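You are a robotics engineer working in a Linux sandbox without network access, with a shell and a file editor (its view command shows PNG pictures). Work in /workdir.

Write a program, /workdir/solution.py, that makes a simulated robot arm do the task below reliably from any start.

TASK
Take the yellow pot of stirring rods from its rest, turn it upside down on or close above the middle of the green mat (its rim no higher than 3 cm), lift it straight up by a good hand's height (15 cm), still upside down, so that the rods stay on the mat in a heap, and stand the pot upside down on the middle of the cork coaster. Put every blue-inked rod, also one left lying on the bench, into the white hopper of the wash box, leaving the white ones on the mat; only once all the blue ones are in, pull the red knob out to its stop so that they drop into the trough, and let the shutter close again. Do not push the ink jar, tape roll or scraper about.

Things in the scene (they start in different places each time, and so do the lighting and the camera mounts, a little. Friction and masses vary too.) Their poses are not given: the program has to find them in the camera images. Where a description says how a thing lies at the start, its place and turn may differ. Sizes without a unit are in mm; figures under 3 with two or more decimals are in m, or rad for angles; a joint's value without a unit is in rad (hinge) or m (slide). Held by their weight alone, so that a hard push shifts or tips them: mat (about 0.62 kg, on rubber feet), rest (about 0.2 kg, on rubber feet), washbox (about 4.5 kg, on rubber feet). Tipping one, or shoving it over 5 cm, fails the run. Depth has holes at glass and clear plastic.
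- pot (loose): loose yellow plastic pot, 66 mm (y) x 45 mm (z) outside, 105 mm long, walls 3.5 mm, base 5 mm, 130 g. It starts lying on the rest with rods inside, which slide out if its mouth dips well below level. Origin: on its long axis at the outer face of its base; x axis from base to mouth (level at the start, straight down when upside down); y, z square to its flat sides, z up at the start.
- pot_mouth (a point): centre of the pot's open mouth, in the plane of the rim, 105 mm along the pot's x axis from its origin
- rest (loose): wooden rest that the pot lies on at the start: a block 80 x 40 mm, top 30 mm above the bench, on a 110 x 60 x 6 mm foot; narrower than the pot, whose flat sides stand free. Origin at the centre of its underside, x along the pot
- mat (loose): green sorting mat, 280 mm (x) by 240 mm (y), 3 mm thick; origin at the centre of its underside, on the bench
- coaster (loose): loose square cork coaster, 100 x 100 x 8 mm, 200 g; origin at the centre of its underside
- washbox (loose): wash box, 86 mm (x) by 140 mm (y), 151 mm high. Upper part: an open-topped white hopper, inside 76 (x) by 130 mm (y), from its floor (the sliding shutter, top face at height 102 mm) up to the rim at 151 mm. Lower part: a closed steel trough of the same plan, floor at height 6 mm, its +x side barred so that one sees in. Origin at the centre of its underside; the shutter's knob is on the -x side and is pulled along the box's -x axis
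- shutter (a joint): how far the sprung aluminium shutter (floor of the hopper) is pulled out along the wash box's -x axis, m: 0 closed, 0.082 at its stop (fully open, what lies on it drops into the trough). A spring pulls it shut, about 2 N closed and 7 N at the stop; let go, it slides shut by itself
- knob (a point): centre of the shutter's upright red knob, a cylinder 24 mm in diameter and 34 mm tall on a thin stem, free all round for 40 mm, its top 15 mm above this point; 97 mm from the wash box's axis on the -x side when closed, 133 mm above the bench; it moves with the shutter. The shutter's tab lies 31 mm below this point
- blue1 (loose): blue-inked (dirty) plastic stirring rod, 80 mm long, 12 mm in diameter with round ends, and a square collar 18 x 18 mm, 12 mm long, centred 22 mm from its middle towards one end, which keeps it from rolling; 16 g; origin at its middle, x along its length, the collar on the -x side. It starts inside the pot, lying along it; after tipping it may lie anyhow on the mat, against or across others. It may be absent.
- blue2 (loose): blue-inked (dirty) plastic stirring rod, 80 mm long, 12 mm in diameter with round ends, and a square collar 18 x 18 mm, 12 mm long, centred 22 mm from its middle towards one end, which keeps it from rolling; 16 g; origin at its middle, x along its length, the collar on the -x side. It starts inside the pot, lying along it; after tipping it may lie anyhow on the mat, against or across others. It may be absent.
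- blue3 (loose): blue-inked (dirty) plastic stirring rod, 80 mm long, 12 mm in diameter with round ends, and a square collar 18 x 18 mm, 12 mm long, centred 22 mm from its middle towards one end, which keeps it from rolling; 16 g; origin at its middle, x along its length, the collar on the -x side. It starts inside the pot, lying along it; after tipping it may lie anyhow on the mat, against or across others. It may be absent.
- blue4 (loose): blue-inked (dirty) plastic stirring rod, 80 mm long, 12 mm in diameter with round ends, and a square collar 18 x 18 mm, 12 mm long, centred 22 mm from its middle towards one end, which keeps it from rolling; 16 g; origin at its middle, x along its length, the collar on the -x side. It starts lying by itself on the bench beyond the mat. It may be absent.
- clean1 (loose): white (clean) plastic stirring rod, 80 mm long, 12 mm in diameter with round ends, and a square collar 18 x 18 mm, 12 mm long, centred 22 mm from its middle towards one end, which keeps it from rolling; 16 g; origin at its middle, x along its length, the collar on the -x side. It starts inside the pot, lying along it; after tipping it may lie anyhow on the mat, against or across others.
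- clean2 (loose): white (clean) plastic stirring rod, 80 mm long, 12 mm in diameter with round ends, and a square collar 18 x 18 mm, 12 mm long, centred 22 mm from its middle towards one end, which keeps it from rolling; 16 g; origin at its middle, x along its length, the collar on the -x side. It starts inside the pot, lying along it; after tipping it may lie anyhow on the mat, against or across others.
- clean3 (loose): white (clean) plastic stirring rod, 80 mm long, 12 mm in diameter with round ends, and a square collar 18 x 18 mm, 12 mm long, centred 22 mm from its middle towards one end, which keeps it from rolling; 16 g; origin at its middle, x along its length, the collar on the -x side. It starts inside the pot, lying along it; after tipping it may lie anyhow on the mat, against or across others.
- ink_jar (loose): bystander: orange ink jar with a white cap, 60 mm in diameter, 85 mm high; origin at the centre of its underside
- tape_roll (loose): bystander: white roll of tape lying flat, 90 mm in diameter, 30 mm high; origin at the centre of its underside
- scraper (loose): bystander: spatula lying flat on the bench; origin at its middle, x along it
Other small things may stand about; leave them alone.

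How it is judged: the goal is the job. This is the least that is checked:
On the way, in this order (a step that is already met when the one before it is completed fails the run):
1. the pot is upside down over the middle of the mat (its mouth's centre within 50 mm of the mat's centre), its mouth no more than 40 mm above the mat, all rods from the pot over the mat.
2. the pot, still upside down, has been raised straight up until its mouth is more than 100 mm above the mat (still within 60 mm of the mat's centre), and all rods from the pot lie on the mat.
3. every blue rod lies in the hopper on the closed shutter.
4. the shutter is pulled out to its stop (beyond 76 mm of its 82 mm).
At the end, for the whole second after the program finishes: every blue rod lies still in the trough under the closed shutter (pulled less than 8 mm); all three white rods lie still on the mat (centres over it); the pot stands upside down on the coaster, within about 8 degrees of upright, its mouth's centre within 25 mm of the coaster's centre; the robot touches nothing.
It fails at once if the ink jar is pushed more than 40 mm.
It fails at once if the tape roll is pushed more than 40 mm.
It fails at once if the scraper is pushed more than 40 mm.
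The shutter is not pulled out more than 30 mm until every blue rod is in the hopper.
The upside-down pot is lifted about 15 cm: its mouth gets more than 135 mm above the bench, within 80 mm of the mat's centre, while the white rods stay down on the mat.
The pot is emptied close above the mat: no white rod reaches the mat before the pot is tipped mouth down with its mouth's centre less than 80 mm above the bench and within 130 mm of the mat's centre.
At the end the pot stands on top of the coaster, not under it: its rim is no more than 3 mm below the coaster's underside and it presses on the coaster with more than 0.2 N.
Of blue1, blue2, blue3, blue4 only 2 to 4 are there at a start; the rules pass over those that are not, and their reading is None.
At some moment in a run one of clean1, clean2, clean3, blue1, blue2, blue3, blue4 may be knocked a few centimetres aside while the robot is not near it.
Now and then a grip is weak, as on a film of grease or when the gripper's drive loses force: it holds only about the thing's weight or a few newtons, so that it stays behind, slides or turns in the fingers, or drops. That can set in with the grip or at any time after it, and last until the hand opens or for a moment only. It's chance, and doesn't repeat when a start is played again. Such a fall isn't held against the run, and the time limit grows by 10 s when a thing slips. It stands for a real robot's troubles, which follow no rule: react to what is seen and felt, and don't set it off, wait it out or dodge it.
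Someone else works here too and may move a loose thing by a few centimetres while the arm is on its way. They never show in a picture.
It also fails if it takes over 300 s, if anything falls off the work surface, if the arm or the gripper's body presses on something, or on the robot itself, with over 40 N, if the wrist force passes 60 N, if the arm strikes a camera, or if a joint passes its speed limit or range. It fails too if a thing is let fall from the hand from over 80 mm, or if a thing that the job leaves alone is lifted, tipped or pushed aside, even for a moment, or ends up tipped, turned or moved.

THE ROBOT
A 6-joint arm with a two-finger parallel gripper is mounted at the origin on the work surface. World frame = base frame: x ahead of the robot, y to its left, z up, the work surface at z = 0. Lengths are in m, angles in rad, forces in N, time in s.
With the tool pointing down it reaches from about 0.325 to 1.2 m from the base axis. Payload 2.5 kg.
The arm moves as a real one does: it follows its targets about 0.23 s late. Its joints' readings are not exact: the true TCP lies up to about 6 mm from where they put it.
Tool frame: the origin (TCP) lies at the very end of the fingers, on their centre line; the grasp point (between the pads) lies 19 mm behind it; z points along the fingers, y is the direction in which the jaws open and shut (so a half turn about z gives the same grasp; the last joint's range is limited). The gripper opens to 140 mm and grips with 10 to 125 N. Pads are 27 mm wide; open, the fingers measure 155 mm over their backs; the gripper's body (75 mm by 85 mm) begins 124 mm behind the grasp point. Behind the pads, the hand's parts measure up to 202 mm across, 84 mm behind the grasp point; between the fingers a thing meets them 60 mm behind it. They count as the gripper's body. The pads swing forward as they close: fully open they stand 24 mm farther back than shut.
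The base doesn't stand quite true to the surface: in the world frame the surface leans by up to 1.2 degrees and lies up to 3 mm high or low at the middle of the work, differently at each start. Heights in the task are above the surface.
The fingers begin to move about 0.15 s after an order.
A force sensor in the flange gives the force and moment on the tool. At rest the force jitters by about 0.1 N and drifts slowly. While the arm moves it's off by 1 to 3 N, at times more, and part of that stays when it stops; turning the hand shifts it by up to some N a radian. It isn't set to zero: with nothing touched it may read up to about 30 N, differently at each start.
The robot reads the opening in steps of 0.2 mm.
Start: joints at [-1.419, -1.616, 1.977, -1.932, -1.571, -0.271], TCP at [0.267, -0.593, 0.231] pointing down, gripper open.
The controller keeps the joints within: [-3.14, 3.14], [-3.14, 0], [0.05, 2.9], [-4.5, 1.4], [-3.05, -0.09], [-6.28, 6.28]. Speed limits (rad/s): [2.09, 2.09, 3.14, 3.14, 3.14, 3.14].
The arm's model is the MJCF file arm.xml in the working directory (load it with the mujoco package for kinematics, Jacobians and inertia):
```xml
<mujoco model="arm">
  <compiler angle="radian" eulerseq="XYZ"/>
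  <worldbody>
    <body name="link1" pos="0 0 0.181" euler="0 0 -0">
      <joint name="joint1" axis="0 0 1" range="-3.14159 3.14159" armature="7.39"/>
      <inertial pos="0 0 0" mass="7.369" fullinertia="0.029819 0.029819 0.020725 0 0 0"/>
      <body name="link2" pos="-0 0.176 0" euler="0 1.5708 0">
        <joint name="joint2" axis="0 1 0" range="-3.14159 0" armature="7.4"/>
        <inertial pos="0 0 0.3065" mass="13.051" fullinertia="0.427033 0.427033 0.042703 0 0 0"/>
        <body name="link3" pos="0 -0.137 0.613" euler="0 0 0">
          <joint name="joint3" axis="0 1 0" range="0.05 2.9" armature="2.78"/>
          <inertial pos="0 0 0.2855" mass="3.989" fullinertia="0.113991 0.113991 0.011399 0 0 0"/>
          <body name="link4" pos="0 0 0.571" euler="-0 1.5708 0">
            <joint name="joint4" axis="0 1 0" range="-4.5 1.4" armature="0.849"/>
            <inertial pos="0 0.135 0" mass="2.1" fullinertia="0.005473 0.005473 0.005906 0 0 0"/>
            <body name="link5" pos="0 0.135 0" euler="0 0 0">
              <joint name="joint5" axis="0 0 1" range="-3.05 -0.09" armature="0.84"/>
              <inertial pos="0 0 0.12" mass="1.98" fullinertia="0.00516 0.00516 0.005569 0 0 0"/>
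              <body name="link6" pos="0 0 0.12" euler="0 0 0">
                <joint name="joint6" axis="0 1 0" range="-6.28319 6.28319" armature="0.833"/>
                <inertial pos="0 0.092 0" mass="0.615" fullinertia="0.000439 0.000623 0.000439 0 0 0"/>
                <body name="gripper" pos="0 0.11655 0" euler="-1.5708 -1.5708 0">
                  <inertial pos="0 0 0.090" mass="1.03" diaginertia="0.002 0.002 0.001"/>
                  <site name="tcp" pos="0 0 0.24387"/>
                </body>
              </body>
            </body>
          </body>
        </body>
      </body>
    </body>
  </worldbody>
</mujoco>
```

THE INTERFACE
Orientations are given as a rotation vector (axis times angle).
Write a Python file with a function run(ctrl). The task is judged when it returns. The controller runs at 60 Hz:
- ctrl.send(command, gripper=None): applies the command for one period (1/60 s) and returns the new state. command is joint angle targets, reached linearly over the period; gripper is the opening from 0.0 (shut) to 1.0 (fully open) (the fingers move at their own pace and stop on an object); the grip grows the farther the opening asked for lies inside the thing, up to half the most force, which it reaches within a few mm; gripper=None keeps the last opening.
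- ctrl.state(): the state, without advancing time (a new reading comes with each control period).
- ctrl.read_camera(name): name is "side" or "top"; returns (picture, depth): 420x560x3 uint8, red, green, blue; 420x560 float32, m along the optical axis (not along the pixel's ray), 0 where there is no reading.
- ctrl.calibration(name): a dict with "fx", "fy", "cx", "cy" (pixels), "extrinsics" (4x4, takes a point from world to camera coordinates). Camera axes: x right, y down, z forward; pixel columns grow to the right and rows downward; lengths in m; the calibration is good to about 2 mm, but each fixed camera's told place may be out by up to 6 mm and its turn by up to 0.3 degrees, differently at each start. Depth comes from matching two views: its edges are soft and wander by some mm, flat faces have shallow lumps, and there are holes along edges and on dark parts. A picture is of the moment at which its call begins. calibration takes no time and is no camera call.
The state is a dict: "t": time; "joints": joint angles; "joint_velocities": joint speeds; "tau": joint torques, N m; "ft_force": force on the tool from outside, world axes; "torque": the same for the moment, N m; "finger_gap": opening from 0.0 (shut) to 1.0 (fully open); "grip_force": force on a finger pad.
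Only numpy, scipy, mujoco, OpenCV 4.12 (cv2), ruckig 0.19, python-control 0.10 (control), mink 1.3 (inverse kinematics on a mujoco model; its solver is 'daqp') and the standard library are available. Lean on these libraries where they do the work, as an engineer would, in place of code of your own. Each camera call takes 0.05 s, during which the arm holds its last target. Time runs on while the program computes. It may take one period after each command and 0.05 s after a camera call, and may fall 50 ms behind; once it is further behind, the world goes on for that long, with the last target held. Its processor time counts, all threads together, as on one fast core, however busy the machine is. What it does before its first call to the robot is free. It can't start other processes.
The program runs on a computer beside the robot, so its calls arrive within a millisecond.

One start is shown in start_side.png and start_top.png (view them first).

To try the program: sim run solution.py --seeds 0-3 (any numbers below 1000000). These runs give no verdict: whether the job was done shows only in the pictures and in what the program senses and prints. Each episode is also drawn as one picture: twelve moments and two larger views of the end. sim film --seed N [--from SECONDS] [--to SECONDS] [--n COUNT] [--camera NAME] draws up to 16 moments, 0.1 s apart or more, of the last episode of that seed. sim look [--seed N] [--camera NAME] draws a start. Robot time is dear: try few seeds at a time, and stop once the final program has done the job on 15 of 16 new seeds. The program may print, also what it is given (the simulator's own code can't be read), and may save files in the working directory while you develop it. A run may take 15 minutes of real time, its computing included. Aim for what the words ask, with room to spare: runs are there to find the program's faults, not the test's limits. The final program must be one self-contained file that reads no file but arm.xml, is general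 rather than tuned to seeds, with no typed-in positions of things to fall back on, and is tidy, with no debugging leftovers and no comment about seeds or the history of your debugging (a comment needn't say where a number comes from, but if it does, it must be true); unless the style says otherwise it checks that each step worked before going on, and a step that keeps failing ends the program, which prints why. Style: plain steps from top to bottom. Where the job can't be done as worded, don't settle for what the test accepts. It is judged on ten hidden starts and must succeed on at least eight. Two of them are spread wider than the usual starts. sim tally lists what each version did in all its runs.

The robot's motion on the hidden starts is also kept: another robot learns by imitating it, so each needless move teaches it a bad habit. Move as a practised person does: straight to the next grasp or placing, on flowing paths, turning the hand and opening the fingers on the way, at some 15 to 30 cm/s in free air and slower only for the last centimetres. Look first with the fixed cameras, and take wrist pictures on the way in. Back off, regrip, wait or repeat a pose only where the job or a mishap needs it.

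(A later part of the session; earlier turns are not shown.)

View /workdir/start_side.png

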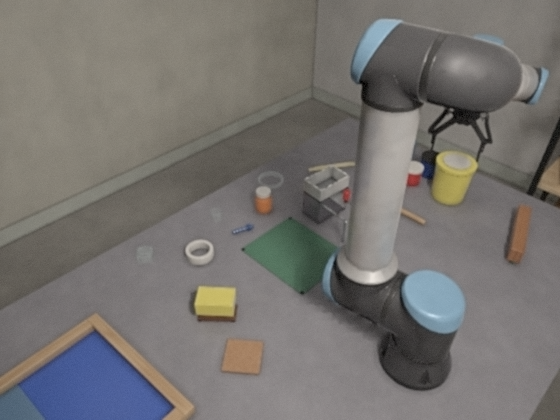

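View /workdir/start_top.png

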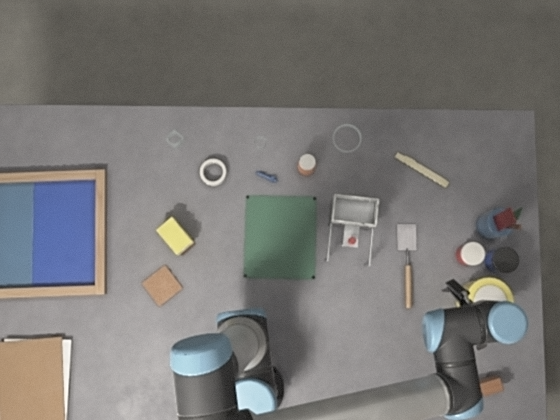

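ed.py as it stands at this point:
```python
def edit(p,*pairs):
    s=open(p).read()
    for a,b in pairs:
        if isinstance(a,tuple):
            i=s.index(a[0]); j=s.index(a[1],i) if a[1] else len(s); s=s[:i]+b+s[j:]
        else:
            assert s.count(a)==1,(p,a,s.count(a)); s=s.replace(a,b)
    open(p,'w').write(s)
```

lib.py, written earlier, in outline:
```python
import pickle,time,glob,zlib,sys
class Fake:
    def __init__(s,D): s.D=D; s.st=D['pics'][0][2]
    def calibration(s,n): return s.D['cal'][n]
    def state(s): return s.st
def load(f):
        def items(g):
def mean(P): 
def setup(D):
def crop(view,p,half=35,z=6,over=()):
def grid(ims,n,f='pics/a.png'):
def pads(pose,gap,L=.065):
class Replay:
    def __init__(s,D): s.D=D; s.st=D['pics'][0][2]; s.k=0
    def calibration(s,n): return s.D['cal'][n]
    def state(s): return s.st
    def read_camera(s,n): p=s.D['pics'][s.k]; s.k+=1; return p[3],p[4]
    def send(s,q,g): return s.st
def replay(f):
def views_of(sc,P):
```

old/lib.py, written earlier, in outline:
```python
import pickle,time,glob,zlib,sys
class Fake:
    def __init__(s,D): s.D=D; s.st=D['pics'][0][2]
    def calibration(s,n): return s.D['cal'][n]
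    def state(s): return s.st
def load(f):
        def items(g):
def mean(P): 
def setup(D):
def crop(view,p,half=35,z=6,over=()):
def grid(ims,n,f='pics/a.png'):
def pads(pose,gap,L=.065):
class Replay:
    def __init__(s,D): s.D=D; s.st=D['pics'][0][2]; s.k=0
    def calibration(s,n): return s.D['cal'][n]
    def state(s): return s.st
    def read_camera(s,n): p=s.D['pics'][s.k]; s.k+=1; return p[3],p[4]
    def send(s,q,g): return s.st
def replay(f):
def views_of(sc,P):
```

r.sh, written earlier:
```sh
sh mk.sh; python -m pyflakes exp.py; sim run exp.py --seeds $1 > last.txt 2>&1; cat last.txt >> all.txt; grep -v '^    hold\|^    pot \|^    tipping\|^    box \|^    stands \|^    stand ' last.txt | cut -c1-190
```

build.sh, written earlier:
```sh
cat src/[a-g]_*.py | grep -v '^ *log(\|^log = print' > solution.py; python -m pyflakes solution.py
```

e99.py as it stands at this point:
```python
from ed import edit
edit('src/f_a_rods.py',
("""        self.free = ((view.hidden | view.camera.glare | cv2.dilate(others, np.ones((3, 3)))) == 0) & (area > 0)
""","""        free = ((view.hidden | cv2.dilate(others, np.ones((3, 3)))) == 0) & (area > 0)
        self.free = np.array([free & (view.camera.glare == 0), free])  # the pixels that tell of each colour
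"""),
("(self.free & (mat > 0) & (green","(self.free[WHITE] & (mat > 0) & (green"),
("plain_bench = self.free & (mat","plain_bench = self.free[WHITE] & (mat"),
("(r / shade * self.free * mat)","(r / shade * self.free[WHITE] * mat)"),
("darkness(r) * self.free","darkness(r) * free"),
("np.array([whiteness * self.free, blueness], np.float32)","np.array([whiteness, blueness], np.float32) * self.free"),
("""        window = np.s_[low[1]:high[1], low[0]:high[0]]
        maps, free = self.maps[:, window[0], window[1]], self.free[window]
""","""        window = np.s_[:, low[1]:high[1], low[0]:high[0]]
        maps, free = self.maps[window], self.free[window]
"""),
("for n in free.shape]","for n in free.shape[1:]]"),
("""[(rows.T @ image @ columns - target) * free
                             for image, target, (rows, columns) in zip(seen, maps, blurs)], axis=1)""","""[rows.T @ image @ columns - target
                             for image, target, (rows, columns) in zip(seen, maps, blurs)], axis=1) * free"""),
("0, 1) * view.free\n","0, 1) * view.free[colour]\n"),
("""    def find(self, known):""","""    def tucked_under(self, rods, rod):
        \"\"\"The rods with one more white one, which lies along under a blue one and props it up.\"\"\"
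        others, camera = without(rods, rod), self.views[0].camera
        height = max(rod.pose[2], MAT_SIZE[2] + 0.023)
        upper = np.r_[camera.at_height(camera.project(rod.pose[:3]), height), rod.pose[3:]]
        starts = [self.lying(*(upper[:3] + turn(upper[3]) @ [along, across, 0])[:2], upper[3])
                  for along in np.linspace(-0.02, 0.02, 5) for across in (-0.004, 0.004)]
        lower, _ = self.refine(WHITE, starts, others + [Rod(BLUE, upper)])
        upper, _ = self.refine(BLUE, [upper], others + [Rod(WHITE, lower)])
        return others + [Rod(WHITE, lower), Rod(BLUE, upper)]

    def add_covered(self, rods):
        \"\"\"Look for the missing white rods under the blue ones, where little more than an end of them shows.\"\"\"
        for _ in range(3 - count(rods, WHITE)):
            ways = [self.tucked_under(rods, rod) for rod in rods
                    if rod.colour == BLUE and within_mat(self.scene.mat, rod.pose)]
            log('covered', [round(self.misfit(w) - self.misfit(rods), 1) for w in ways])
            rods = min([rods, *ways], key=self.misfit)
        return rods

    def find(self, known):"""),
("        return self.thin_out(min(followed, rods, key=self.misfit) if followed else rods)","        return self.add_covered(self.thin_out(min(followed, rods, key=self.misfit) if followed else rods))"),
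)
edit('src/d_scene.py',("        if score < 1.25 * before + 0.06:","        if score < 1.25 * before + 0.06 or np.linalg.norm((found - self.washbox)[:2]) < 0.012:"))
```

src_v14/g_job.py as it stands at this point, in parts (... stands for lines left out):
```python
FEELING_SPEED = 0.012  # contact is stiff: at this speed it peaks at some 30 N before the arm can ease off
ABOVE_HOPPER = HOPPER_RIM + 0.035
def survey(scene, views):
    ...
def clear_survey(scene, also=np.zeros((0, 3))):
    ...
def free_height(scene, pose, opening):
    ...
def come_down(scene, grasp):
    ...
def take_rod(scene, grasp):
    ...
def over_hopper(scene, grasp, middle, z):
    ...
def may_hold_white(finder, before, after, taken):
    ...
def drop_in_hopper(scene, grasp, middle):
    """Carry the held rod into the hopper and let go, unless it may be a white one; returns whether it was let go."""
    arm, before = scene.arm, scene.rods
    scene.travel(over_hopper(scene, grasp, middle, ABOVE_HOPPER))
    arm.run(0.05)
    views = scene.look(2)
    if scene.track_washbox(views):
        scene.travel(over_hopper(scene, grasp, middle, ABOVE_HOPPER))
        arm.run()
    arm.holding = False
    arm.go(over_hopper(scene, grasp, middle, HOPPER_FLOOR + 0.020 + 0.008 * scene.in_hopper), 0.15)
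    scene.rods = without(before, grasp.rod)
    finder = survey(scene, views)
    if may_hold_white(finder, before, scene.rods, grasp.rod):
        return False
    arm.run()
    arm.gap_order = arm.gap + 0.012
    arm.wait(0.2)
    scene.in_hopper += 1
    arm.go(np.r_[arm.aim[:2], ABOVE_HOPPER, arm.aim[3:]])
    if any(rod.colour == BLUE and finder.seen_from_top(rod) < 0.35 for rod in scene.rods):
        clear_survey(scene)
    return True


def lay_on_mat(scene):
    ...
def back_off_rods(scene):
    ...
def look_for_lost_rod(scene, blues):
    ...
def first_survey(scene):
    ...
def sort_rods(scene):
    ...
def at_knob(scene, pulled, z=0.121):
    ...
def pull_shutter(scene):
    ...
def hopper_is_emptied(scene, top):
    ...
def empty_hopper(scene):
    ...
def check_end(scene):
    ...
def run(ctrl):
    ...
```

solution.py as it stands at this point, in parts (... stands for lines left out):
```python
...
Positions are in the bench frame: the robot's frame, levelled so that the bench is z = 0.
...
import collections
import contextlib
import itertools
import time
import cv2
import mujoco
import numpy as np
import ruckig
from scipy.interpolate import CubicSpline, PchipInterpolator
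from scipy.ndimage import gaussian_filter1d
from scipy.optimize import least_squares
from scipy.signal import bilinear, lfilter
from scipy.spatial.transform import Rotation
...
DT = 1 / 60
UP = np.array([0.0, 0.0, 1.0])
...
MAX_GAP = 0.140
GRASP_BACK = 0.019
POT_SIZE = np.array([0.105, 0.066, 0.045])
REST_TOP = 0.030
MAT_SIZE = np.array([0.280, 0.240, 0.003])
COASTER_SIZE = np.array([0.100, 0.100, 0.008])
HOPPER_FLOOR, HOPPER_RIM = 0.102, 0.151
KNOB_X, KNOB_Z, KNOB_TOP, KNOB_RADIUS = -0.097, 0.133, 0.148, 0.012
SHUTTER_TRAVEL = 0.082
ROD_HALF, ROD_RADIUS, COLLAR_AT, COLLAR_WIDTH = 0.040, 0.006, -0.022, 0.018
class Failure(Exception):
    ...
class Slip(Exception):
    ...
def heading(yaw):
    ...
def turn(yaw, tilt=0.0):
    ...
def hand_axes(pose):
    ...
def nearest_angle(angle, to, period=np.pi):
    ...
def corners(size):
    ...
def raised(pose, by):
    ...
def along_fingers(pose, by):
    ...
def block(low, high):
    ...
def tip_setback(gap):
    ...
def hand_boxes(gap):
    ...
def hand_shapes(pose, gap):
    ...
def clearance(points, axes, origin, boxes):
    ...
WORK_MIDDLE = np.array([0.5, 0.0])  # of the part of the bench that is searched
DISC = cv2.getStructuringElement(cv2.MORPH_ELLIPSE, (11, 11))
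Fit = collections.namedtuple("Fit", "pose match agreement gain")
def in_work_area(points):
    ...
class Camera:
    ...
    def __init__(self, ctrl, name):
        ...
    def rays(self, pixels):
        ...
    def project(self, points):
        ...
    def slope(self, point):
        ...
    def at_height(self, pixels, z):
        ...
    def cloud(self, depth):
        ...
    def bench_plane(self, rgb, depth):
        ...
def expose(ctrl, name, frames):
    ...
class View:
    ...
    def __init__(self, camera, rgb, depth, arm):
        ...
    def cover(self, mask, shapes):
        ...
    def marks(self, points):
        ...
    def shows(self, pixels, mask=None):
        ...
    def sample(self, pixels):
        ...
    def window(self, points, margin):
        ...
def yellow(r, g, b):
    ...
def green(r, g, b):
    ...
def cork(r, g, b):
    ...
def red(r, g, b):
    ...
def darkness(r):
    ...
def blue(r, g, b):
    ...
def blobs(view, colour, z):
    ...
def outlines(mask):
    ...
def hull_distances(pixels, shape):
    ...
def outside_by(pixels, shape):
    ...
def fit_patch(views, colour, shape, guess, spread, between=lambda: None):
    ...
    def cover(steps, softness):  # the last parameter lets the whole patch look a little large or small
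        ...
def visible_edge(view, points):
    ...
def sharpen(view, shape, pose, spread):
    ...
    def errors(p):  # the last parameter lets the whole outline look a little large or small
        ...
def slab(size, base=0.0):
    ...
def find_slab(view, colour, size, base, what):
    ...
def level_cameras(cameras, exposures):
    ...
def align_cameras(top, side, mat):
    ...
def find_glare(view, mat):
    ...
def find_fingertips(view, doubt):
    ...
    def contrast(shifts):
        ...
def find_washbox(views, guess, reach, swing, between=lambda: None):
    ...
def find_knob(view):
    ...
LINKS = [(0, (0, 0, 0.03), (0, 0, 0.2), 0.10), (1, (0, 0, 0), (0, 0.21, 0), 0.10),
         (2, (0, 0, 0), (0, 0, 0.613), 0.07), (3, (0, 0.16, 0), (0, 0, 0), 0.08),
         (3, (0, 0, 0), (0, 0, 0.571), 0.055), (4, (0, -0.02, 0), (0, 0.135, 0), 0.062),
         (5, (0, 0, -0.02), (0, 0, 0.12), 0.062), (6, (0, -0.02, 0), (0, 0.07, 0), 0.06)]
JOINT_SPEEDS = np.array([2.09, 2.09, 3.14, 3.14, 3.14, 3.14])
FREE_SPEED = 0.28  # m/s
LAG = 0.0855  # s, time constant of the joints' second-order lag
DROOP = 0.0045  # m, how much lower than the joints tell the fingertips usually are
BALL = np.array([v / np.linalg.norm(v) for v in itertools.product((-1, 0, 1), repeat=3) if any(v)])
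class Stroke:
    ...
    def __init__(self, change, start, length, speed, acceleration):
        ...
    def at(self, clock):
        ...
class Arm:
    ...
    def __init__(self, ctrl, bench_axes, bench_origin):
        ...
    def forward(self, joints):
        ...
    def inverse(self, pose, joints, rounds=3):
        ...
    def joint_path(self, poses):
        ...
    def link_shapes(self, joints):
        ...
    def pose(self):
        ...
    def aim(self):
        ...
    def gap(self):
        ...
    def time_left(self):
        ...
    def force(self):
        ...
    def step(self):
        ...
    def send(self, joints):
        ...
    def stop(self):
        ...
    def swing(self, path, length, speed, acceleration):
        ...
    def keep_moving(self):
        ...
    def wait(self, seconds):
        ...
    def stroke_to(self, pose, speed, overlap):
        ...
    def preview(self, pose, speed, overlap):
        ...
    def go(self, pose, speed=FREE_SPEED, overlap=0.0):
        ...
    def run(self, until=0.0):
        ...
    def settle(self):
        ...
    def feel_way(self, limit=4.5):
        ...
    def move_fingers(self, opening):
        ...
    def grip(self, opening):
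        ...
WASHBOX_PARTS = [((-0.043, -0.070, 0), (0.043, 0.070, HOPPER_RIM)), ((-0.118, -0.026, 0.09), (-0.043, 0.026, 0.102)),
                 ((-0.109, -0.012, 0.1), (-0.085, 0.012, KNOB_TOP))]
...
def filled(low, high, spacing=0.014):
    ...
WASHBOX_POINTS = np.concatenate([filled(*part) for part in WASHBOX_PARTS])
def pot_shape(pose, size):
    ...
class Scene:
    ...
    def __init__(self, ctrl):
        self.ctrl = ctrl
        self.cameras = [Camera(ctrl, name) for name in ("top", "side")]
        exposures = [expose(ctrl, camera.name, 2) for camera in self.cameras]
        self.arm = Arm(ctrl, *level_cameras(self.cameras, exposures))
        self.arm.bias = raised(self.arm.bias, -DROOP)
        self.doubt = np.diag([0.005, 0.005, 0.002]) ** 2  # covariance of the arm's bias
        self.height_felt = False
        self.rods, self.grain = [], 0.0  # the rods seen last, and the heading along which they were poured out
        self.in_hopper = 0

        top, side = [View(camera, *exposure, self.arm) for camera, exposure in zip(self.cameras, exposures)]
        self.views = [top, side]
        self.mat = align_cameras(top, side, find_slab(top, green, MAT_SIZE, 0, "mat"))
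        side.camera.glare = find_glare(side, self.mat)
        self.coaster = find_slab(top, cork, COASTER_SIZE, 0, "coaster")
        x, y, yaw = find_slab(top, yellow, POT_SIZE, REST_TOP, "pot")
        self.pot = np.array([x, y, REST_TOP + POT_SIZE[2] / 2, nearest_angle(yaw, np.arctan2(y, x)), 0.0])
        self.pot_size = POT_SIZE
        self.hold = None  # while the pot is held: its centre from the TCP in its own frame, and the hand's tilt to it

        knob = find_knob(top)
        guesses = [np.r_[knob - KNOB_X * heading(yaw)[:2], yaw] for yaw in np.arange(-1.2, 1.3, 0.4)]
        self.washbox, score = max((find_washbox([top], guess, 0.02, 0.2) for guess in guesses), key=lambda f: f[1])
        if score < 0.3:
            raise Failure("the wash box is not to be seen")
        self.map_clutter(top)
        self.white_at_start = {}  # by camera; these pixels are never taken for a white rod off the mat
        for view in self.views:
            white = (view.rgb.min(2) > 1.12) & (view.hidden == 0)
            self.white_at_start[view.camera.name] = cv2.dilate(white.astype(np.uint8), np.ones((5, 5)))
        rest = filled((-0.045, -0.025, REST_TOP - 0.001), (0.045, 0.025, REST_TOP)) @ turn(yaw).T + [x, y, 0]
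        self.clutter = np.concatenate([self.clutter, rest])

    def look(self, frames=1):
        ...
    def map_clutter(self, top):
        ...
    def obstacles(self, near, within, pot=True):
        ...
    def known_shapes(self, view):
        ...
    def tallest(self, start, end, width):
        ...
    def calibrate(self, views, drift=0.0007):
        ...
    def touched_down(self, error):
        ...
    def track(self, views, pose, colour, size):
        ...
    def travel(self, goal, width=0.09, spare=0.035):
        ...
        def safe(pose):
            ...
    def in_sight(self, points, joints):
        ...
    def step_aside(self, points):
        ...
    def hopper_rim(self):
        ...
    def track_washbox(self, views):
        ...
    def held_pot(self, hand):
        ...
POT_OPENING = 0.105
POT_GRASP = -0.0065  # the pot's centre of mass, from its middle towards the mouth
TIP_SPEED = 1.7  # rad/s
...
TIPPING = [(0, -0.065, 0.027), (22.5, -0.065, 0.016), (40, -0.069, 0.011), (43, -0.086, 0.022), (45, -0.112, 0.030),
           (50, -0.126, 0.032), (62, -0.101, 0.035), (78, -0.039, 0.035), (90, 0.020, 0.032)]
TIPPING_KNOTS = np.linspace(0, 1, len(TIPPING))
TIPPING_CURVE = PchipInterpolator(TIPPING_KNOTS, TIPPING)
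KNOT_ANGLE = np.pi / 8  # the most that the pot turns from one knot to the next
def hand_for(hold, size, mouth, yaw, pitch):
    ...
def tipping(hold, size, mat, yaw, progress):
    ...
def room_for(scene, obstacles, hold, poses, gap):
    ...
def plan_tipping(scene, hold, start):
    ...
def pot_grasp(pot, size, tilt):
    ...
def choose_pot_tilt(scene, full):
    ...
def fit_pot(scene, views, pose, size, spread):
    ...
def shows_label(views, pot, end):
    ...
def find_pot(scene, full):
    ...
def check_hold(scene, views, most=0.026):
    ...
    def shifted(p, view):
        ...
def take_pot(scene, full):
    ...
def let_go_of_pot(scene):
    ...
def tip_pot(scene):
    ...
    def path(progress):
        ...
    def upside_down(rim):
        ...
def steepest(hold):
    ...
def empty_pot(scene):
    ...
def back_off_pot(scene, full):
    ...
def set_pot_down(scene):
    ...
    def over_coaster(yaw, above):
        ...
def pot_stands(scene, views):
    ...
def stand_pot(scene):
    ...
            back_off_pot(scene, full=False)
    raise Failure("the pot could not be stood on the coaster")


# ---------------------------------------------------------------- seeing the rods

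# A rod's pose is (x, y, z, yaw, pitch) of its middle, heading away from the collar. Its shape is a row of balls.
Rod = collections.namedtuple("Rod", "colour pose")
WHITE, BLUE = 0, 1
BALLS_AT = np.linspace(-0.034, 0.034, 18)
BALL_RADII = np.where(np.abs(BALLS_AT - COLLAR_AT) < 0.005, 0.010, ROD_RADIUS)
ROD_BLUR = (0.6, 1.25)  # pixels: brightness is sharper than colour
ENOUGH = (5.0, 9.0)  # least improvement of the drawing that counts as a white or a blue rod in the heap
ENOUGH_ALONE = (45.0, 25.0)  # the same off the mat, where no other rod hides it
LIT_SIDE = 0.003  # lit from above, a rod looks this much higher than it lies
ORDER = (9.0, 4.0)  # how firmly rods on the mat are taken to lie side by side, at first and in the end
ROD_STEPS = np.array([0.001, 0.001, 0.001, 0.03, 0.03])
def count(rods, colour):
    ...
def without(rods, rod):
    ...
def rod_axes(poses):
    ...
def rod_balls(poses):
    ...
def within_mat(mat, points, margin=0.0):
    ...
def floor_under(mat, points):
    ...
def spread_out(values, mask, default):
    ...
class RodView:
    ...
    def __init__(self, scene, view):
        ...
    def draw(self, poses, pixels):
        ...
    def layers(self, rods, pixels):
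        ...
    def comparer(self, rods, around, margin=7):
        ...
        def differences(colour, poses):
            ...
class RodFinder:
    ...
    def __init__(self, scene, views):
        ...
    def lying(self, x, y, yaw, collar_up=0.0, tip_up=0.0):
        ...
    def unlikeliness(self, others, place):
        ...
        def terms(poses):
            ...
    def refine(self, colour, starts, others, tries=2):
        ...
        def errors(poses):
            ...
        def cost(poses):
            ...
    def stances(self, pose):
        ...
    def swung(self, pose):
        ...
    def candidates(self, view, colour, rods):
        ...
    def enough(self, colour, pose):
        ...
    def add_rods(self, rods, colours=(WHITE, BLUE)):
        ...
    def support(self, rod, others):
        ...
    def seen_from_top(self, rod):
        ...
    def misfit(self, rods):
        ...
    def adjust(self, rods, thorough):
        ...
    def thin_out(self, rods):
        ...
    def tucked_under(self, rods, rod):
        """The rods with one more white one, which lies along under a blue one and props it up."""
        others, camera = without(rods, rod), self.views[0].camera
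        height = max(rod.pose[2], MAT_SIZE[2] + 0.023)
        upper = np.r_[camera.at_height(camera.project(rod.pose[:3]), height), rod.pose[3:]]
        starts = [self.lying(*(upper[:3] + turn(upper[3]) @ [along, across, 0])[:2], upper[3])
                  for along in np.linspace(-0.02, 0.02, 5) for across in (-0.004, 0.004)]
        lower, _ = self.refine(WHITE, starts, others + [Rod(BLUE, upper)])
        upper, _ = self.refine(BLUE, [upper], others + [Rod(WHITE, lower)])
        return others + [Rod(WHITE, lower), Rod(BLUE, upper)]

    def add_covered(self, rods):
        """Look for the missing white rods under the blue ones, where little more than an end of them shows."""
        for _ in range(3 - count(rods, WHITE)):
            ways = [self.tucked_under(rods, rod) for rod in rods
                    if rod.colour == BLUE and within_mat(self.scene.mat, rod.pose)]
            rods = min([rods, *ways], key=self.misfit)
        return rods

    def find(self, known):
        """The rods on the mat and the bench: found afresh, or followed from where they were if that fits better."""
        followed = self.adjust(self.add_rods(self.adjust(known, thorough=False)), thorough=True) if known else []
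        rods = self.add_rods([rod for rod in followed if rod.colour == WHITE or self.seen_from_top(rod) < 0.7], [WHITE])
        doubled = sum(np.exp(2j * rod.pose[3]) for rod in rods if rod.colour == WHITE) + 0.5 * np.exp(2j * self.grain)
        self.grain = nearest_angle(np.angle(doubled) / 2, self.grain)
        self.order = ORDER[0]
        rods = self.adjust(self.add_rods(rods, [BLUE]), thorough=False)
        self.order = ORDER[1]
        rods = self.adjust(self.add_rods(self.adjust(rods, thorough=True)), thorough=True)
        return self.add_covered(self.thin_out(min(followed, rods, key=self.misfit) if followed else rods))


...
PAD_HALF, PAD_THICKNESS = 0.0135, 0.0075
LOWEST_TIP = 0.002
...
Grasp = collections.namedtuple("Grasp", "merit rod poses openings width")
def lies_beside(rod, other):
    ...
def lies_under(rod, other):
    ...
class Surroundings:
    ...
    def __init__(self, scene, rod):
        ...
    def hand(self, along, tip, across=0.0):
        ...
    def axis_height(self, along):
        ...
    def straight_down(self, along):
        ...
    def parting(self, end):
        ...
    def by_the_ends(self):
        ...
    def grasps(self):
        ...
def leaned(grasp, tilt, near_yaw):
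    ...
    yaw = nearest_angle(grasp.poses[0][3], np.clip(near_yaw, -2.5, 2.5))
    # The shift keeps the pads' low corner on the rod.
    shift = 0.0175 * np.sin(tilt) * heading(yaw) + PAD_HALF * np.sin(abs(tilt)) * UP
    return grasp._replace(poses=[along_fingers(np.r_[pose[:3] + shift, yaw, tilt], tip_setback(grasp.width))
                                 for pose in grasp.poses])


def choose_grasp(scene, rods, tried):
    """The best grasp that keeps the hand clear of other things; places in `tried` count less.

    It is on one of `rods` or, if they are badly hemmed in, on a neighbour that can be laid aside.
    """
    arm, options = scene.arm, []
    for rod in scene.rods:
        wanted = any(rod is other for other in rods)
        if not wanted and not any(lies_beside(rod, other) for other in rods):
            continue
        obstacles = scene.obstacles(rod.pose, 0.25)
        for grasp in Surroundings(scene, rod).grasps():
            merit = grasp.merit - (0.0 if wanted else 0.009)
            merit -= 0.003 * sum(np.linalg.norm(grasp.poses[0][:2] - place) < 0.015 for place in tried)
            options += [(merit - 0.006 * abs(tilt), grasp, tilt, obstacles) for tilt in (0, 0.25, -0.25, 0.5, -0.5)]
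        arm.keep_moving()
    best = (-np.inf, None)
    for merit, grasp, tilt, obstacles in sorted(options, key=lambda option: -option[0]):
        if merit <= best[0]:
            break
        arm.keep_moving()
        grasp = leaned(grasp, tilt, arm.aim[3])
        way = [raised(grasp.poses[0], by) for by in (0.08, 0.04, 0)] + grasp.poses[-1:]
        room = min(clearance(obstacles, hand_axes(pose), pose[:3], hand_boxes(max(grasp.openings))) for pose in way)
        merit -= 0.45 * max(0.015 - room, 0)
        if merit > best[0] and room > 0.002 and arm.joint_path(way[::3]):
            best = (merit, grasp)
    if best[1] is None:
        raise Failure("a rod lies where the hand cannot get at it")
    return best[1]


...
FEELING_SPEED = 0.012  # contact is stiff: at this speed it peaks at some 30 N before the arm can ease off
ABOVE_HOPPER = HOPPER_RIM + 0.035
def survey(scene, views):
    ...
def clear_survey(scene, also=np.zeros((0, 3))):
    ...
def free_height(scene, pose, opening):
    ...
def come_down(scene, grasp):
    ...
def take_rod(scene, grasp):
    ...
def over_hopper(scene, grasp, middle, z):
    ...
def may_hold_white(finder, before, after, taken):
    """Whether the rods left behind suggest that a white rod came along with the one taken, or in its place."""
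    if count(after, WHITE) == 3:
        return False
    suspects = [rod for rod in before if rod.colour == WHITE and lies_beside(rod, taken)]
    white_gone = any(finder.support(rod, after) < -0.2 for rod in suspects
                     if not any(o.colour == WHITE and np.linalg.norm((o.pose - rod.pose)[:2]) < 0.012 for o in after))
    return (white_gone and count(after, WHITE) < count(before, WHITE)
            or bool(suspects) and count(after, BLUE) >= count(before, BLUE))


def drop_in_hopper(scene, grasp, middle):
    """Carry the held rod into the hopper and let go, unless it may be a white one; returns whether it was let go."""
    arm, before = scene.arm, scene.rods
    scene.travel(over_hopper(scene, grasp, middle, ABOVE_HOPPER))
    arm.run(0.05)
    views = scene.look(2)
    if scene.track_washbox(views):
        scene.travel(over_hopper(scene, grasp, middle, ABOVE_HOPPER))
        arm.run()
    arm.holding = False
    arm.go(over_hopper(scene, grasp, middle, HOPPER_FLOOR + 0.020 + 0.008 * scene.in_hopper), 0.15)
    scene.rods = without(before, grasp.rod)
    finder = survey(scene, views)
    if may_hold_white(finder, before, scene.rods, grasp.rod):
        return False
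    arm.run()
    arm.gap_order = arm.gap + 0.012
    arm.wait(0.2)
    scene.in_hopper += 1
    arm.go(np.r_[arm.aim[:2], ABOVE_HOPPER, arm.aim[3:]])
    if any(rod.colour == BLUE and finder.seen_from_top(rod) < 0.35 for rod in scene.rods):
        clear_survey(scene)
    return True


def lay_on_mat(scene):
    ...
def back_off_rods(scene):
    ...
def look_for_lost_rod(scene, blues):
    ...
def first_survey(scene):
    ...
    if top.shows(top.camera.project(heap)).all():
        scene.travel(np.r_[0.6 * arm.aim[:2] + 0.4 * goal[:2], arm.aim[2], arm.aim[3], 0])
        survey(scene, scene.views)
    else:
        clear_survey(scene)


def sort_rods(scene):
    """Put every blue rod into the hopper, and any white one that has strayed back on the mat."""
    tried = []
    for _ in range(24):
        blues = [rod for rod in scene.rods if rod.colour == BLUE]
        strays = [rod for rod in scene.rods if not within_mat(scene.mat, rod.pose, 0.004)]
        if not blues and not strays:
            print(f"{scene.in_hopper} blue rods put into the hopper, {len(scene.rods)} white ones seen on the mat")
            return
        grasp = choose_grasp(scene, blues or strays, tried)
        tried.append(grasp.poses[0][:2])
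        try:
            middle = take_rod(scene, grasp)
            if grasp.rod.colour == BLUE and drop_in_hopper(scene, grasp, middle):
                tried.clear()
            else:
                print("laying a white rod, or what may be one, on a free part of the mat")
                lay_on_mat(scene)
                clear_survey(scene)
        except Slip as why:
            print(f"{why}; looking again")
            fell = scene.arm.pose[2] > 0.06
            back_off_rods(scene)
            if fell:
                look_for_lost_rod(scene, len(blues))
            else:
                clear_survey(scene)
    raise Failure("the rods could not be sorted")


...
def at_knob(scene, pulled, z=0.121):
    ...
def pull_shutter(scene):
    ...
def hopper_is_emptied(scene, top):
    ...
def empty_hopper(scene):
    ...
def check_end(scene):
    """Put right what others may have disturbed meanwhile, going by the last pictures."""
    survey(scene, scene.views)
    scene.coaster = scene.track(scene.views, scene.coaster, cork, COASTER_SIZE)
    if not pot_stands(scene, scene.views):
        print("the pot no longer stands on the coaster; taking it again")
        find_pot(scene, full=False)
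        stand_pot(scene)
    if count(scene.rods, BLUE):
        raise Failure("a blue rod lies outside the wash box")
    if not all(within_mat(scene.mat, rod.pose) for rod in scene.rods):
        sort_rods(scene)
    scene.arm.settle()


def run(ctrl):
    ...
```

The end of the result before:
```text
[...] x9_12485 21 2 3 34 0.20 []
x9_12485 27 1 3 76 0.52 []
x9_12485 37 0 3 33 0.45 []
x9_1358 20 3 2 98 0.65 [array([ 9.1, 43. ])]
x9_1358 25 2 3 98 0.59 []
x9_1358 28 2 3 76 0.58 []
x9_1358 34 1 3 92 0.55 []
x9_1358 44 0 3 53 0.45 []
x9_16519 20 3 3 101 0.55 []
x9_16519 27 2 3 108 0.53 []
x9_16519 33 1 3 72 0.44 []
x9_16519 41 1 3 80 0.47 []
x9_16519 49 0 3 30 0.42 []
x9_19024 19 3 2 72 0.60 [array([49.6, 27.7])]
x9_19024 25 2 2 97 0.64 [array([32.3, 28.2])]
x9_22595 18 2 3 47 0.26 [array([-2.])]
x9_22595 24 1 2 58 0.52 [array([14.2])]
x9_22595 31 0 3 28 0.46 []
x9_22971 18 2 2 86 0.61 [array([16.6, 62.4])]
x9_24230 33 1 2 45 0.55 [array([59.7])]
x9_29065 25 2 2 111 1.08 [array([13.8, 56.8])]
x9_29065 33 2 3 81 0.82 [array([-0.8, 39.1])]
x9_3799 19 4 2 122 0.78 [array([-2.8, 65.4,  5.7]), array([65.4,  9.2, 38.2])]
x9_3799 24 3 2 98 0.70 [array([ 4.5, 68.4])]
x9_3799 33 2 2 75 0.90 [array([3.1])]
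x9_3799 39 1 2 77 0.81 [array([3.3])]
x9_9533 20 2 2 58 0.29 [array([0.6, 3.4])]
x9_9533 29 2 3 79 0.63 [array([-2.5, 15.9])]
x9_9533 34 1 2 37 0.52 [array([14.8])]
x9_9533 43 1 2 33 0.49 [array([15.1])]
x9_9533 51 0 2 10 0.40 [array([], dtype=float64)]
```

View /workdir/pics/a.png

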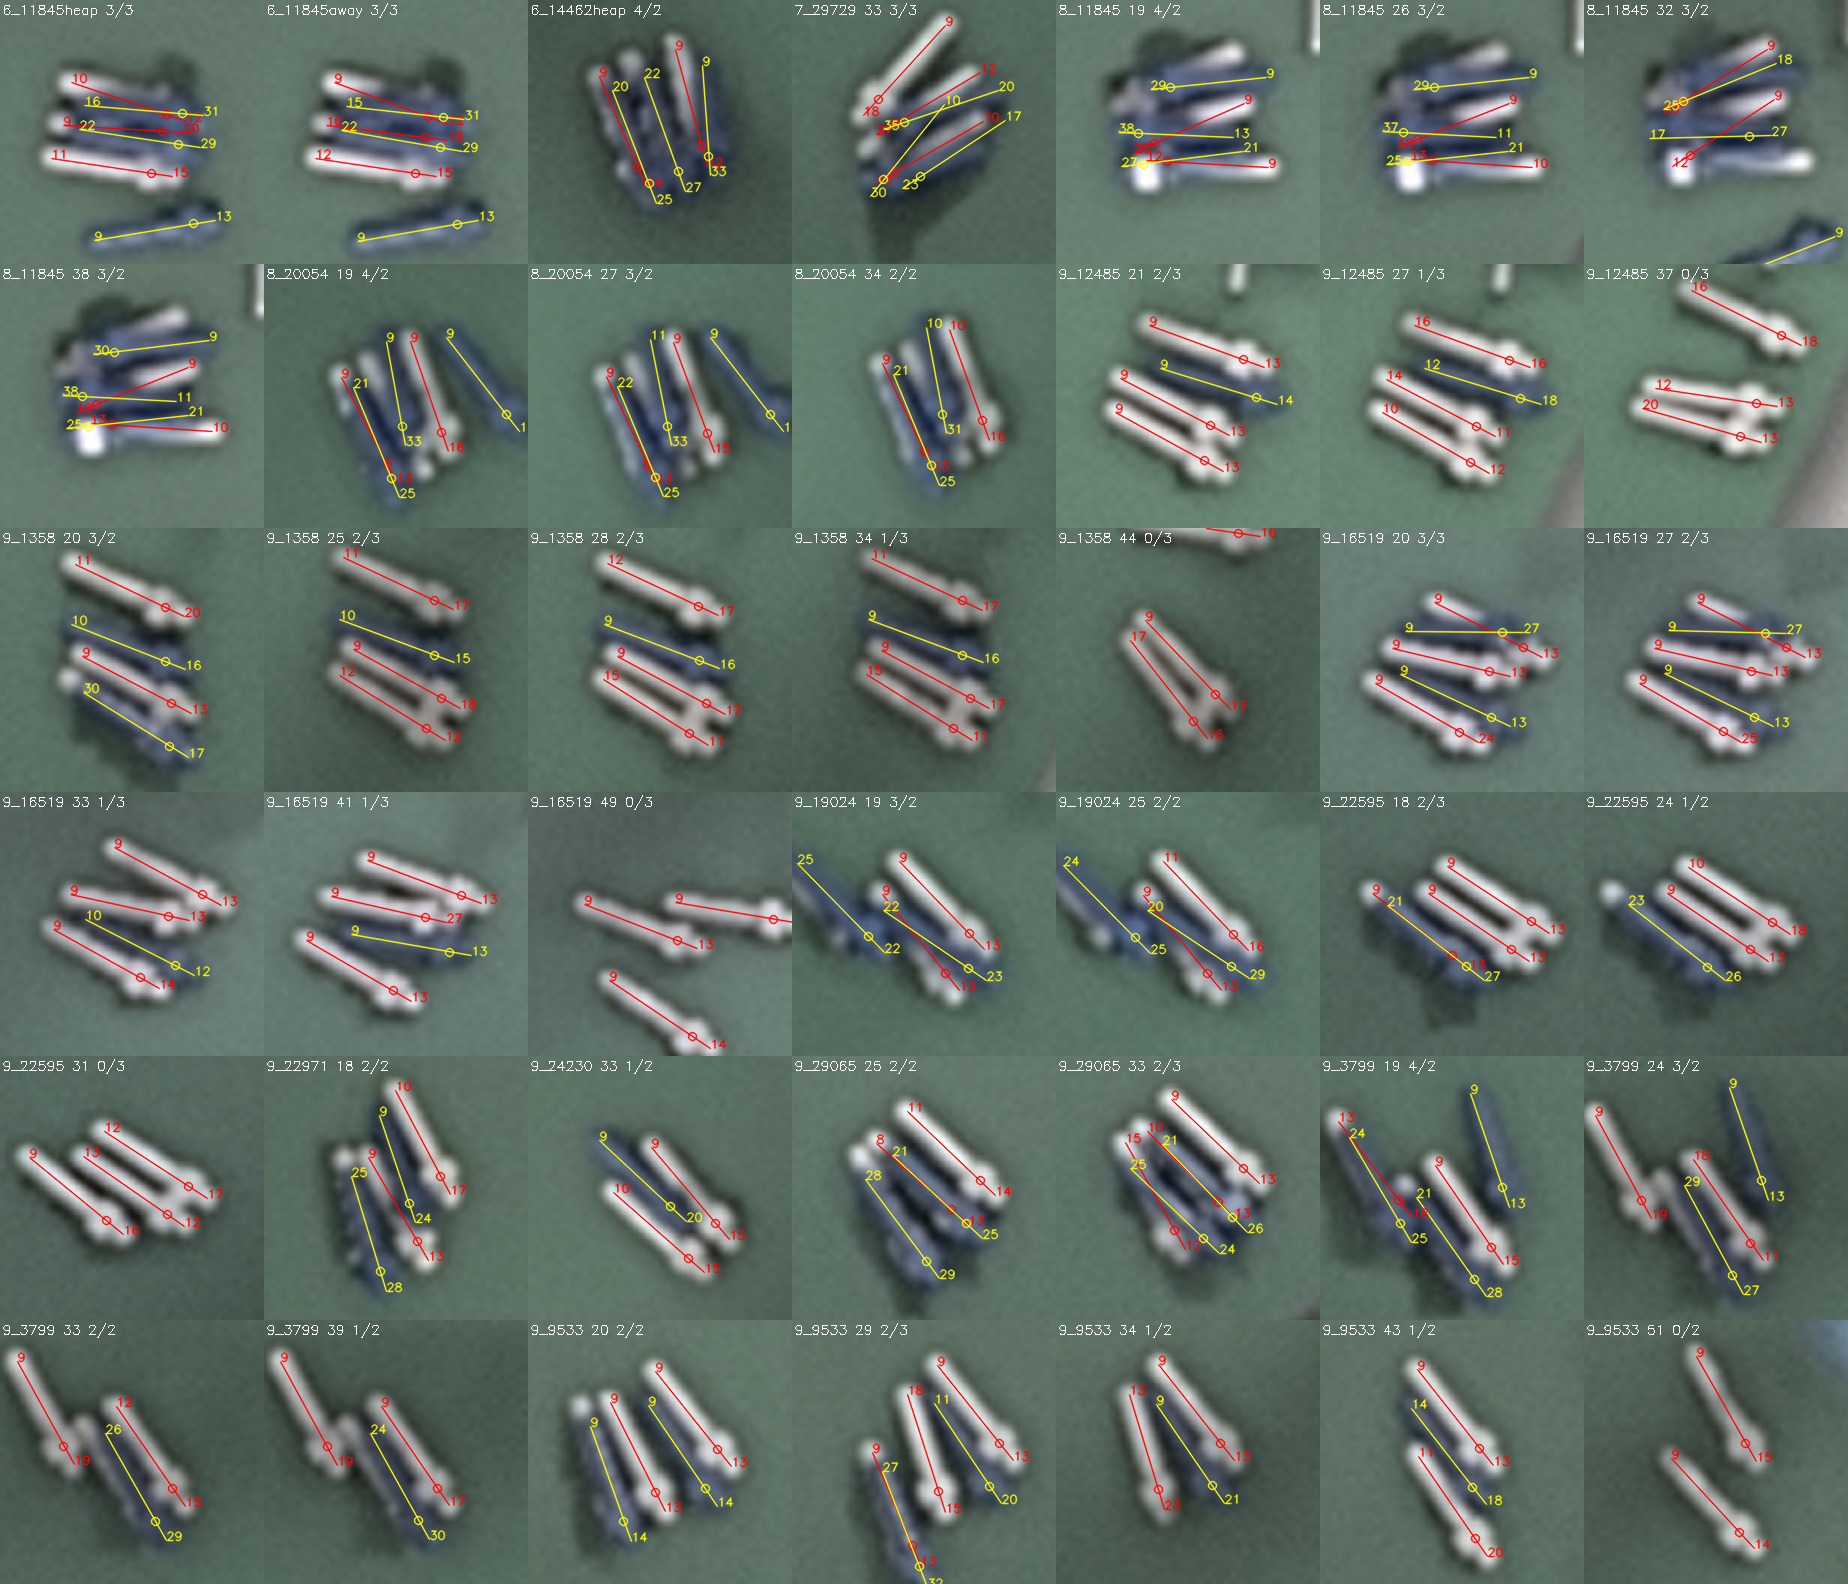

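```bash
cd /workdir && cat > e99.py <<'E'
from ed import edit
edit('src/f_a_rods.py',
('Rod = collections.namedtuple("Rod", "colour pose")','Rod = collections.namedtuple("Rod", "colour pose guessed", defaults=[False])'),
("return others + [Rod(WHITE, lower), Rod(BLUE, upper)]","return others + [Rod(WHITE, lower, guessed=True), Rod(BLUE, upper)]"),
(('    def add_covered(','    def find('),'''    def add_covered(self, rods):
        """Take the missing white rods to lie under blue ones, unless the pictures or failed grasps speak against it."""
        leeway = max(30 - 12 * len(self.scene.tried), 0)
        for _ in range(3 - count(rods, WHITE)):
            ways = [self.tucked_under(rods, rod) for rod in rods
                    if rod.colour == BLUE and within_mat(self.scene.mat, rod.pose)]
            log('covered', [round(self.misfit(w) - self.misfit(rods), 1) for w in ways], leeway)
            best = min(ways, key=self.misfit, default=rods)
            if self.misfit(best) < self.misfit(rods) + leeway:
                rods = best
        return rods

'''),
("""        followed = self.adjust(self.add_rods(self.adjust(known""","""        known = [rod for rod in known if not rod.guessed]
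        followed = self.adjust(self.add_rods(self.adjust(known"""),
)
edit('src/d_scene.py',("""        self.in_hopper = 0
""","""        self.in_hopper, self.tried = 0, []  # the blue rods put away, and the places grasped at since the last of them
"""))
edit('src/f_grasp.py',("def choose_grasp(scene, rods, tried):","def choose_grasp(scene, rods):"),("places in `tried` count less","places already tried count less"),("for place in tried","for place in scene.tried"))
edit('src/g_job.py',
(("    if count(after, WHITE) == 3:","def drop_in_hopper"),'''    seen = [rod for rod in after if rod.colour == WHITE and not rod.guessed]
    if len(seen) == 3:
        return False
    due = [rod for rod in before if rod.colour == WHITE and (not rod.guessed or lies_under(rod, taken))]
    suspects = [rod for rod in due if lies_beside(rod, taken)]
    white_gone = any(finder.support(rod, after) < -0.2 for rod in suspects
                     if not any(np.linalg.norm((other.pose - rod.pose)[:2]) < 0.012 for other in seen))
    blue_stayed = count(after, BLUE) >= count(before, BLUE)
    return (white_gone and len(seen) < len(due)) or (blue_stayed and bool(suspects))


'''),
("    scene.rods = without(before, grasp.rod)\n","    scene.rods, scene.tried = without(before, grasp.rod), []\n"),
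("    tried = []\n",""),
("""blues or strays, tried)
        tried.append(""","""blues or strays)
        scene.tried.append("""),
("""            if grasp.rod.colour == BLUE and drop_in_hopper(scene, grasp, middle):
                tried.clear()
            else:
""","""            if grasp.rod.colour == WHITE or not drop_in_hopper(scene, grasp, middle):
"""),
("""        sort_rods(scene)
    scene.arm.settle()
""","""        sort_rods(scene)
    scene.arm.settle()
    if count(scene.rods, WHITE) < 3:
        raise Failure("fewer than three white rods are seen on the mat")
"""),
)
E
python e99.py; sh build.sh; awk 'length>120' solution.py; cat > t28.py <<'E'
# replay the chain of surveys of recorded runs through may_hold_white
from lib import *
import lib; lib.log=lambda *a:None
for f in sorted(glob.glob('data/x9_*.log')):
    D,sc=replay(f[:-4]); N=D['notes']; before=None; sc.rods=[]
    for j,n in enumerate(N):
        a,b=n['k']
        if b-a<=2 or n['t']<17 or j+1>=len(N): continue
        sc.arm.bias=n['bias']; sc.arm.holding=n['holding']; sc.mat=N[j+1]['mat']; sc.pot=N[j+1]['pot']; sc.grain=n['grain']
        V=views_of(sc,D['pics'][a:b]); F=RodFinder(sc,V); taken=None
        if n['holding'] and before:
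            k=max(i for i,(s,_,_) in enumerate(D['log']) if s['t']<n['t'] and s['grip_force']<.3); sc.arm.state=D['log'][k][0]; p=sc.arm.pose
            bl=[r for r in before if r.colour==BLUE]
            if bl: taken=min(bl,key=lambda r:np.linalg.norm(rod_balls(r.pose)[:,:2]-p[:2],axis=1).min())
        after=F.find(without(before or [],taken))
        if taken: print(f[8:-4],round(n['t']),'before',count(before,1),count(before,0),sum(r.guessed for r in before),'after',count(after,1),count(after,0),sum(r.guessed for r in after),'ALARM' if may_hold_white(F,before,after,taken) else ''); sc.in_hopper+=0
        before=after
E
python t28.py
```

```text
        plain_mat = cv2.erode((self.free[WHITE] & (mat > 0) & (green(r, g, b) > 1.2)).astype(np.uint8), np.ones((3, 3))) > 0
10425 25 before 4 3 0 after 3 3 0 
10425 31 before 3 3 0 after 2 3 0 
10425 39 before 2 3 0 after 1 3 0 
10425 46 before 1 3 0 after 0 3 0 
12485 27 before 2 3 0 after 1 3 0 
12485 37 before 1 3 0 after 0 3 0 
1358 25 before 3 3 1 after 2 3 0 
1358 34 before 2 3 0 after 1 3 0 
1358 44 before 1 3 0 after 0 3 0 
16519 27 before 3 3 0 after 2 3 0 
16519 33 before 2 3 0 after 1 3 0 
16519 49 before 1 3 0 after 0 3 0 
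18256 25 before 2 3 0 after 1 3 0 
18256 33 before 1 3 0 after 0 3 0 
19024 25 before 3 3 1 after 2 3 1 
19024 32 before 2 3 1 after 1 3 0 
19024 38 before 1 3 0 after 0 3 0 
20735 26 before 4 3 0 after 3 3 0 
20735 33 before 3 3 0 after 2 3 0 
20735 40 before 2 3 0 after 1 3 0 
20735 46 before 1 3 0 after 0 3 0 
22595 24 before 2 3 1 after 1 3 1 
22595 31 before 1 3 1 after 0 3 0 
22971 23 before 2 3 1 after 1 3 0 
22971 33 before 1 3 0 after 0 3 0 
22986 24 before 2 3 0 after 1 3 0 
22986 33 before 1 3 0 after 0 3 0 
24230 25 before 3 3 0 after 2 3 0 
24230 33 before 2 3 0 after 1 2 0 ALARM
24230 45 before 2 3 0 after 1 3 0 
24230 53 before 1 3 0 after 0 3 0 
24589 27 before 2 3 0 after 1 3 0 
24589 36 before 1 3 0 after 0 3 0 
26899 35 before 4 3 0 after 3 3 0 
26899 42 before 3 3 0 after 2 3 0 
26899 48 before 2 3 0 after 1 3 0 
26899 54 before 1 3 0 after 0 3 0 
29065 25 before 4 3 0 after 3 3 0 
29065 40 before 2 3 1 after 1 3 0 
29065 46 before 1 3 0 after 0 3 0 
3799 24 before 4 3 2 after 3 3 1 
3799 33 before 3 3 1 after 2 3 1 
3799 39 before 2 3 1 after 1 3 1 
3799 46 before 1 3 1 after 0 3 0 
5909 33 before 3 3 0 after 2 3 0 
5909 40 before 2 3 0 after 1 3 0 
5909 48 before 1 3 0 after 0 3 0 
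9533 34 before 2 3 1 after 1 3 1 ALARM
9533 51 before 1 3 1 after 0 2 0 ALARM
```

```bash
cd /workdir && cat > e99.py <<'E'
from ed import edit
edit('src/f_a_rods.py',
("""        plain_mat = cv2.erode((self.free[WHITE] & (mat > 0) & (green(r, g, b) > 1.2)).astype(np.uint8), np.ones((3, 3))) > 0
""","""        plain_mat = cv2.erode(mat & self.free[WHITE] & (green(r, g, b) > 1.2), np.ones((3, 3))) > 0
"""))
edit('src/g_job.py',
("    arm, before = scene.arm, scene.rods\n","    arm, before, tried = scene.arm, scene.rods, scene.tried\n"),
("""grasp.rod):
        return False
    arm.run()""","""grasp.rod):
        scene.tried = tried
        return False
    arm.run()"""))
E
python e99.py; sh build.sh; sh r.sh 311,332
```

```text
seed 311: ran (67.2 s, 0.18 s of it while the program computed)
  peaks (forces smoothed over 0.04 s; joint_speed as a share of its limit): {'wrist_N': 16.94, 'joint_speed': 0.66}; upsets: ['clean2 knocked at 40.2 s']
  printed:
    key 9533
    covered [] 30
    covered [] 30
    covered [] 30
    tip 0.04 23.544855595446105 [ 0.4656 -0.0379  0.0594]
    lowered 0.021660144829381084
    stood -0.0035833011520425145
    rods 20.2 blue 2 white 3 misfit 56
    grasp  20.2 merit 0.0054 col 1 [0.5189 0.0051 0.0048 0.3894 0.    ] along 0.024 steps 1 open 0.028
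    hover 21.7 support 0.8167095 bias [ 0.0009 -0.0021 -0.0048] [0.0017 0.0014 0.0019]
    touch -0.003516935515137729 error 0.0018207810561704854 True
    gripped 24.6 0.009963999999999999 21.731562539935112
    rods 27.0 blue 1 white 3 misfit 58
    grasp  27.5 merit 0.0007 col 1 [ 0.41   -0.0696  0.0133  0.3674  0.    ] along -0.040 steps 1 open 0.033
    hover 29.6 support 0.5603927 bias [ 0.0008 -0.0011 -0.0031] [0.0011 0.0011 0.0006]
    gripped 32.1 0.015227999999999998 1.0973426001146436
    the fingers did not close on one rod; looking again
    rods 34.1 blue 1 white 3 misfit 52
    grasp  34.1 merit -0.0037 col 1 [ 0.4425 -0.0516  0.0142  0.2595  0.    ] along -0.005 steps 4 open 0.029
    hover 35.3 support 0.84745866 bias [ 0.0008 -0.0011 -0.0031] [0.0013 0.0013 0.0007]
    gripped 39.0 0.009212 0.0
    the fingers did not close on one rod; looking again
    rods 41.3 blue 1 white 3 misfit 69
    grasp  41.3 merit 0.0053 col 1 [ 0.4871 -0.0351  0.0048 -1.0887  0.    ] along 0.028 steps 1 open 0.027
    hover 43.0 support 0.4316834 bias [ 0.0004 -0.0017 -0.0031] [0.0012 0.0014 0.0007]
    touch 0.015743964425084564 error -0.01738367440263884 False
    the fingers met something above the rod; looking again
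    rods 46.7 blue 1 white 3 misfit 74
    grasp  46.7 merit 0.0043 col 1 [ 0.4946 -0.0488  0.0048 -1.0595  0.    ] along 0.012 steps 1 open 0.026
    hover 48.1 support 0.6223353 bias [ 0.0005 -0.002  -0.003 ] [0.0012 0.0014 0.0008]
    touch 0.015817078334635193 error -0.017391637764711212 False
    the fingers met something above the rod; looking again
    rods 51.6 blue 1 white 3 misfit 75
    grasp  51.6 merit 0.0022 col 1 [ 0.4835 -0.032   0.0048 -1.0407  0.    ] along 0.032 steps 1 open 0.028
    hover 53.1 support 0.63315934 bias [ 0.0006 -0.0027 -0.0029] [0.0012 0.0015 0.0008]
    gripped 55.8 0.009963999999999999 17.711914479732513
    rods 57.8 blue 0 white 3 misfit 32
    2 blue rods put into the hopper, 3 white ones seen on the mat
    knob 61.2 0.022747999999999997 19.724961519241333 [1.7367 0.6235 3.1115] [ 0.0013 -0.0028 -0.0029  0.      0.    ]
    pulled True 0.08272391073632314 0.022747999999999997 19.739261269569397
    hopper 0 0.0026444162591948567 [-0.001  0.     0.   ]
    rods 65.8 blue 0 white 3 misfit 28
    done
seed 332: ran (70.38 s, 0.18 s of it while the program computed)
  peaks (forces smoothed over 0.04 s; joint_speed as a share of its limit): {'wrist_N': 17.6, 'joint_speed': 0.64}; upsets: ['mat was moved 22 mm at 2.9 s']
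  printed:
    key 6147
    covered [] 30
    covered [] 30
    covered [] 30
    tip 0.03162241959042722 -52.311131956272895 [ 0.4612 -0.0026  0.047 ]
    lowered 0.025652681097066685
    stood 0.0006787586224905953
    covered [27.0, 2.5, 16.7] 30
    covered [48.8, 15.8, 53.5] 30
    rods 21.1 blue 4 white 3 misfit 144
    grasp  21.1 merit 0.0060 col 1 [ 0.6575  0.1223  0.0018 -1.0444  0.    ] along 0.004 steps 1 open 0.030
    hover 22.7 support 0.20180593 bias [-0.0045 -0.0008 -0.0031] [0.0015 0.0011 0.0016]
    touch -1.7557806741804512e-05 error -0.0018096794837370394 True
    gripped 25.2 0.010151999999999998 23.27322095632553
    covered [-2.4, 16.4, 1.5] 30
    covered [16.5, 1.8, 19.4] 30
    rods 28.6 blue 3 white 3 misfit 107
    grasp  28.9 merit 0.0054 col 1 [ 0.4853 -0.0351  0.0048 -0.8252  0.    ] along 0.024 steps 1 open 0.028
    hover 31.0 support 0.6326982 bias [-0.0027 -0.001  -0.0047] [0.0012 0.0012 0.0006]
    gripped 32.5 0.010151999999999998 23.056155145168304
    covered [0.9, -2.7] 30
    covered [1.5, 18.0] 30
    rods 35.3 blue 2 white 3 misfit 88
    grasp  35.5 merit -0.0031 col 0 [ 0.4653  0.0158  0.0048 -0.5854  0.    ] along 0.008 steps 1 open 0.028
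    hover 37.9 support 0.70787567 bias [-0.002  -0.0016 -0.0046] [0.0012 0.0012 0.0006]
    gripped 41.0 0.010151999999999998 23.093998432159424
    laying a white rod, or what may be one, on a free part of the mat
    covered [-3.8, 14.8] 18
    rods 46.1 blue 2 white 3 misfit 70
    grasp  46.1 merit -0.0106 col 1 [ 0.4285  0.0012  0.0198 -0.9066  0.    ] along 0.004 steps 1 open 0.014
    hover 47.4 support 0.75479144 bias [-0.0023 -0.0019 -0.0046] [0.0011 0.0012 0.0007]
    gripped 49.9 0.010151999999999998 23.310546576976776
    rods 52.6 blue 1 white 3 misfit 66
    grasp  53.0 merit -0.0013 col 1 [ 0.3931 -0.019   0.0062 -0.6196  0.    ] along -0.006 steps 4 open 0.029
    hover 55.4 support 1.1618975 bias [-0.0022 -0.0022 -0.0046] [0.0012 0.0013 0.0008]
    gripped 59.0 0.016168 26.64025604724884
    rods 61.4 blue 0 white 3 misfit 38
    4 blue rods put into the hopper, 3 white ones seen on the mat
    knob 64.7 0.022747999999999997 19.546803832054138 [2.5629 0.804  4.7468] [-0.001  -0.001  -0.0048  0.      0.    ]
    pulled True 0.07904290951038953 0.022747999999999997 19.40691590309143
    hopper 0 0.00379795560940982 [-0.0015  0.0005  0.    ]
    rods 69.0 blue 0 white 3 misfit 21
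    done
seed 311 drawn, picture: /workdir/pics/film_64_311.png
seed 332 drawn, picture: /workdir/pics/film_64_332.png
2 run
```

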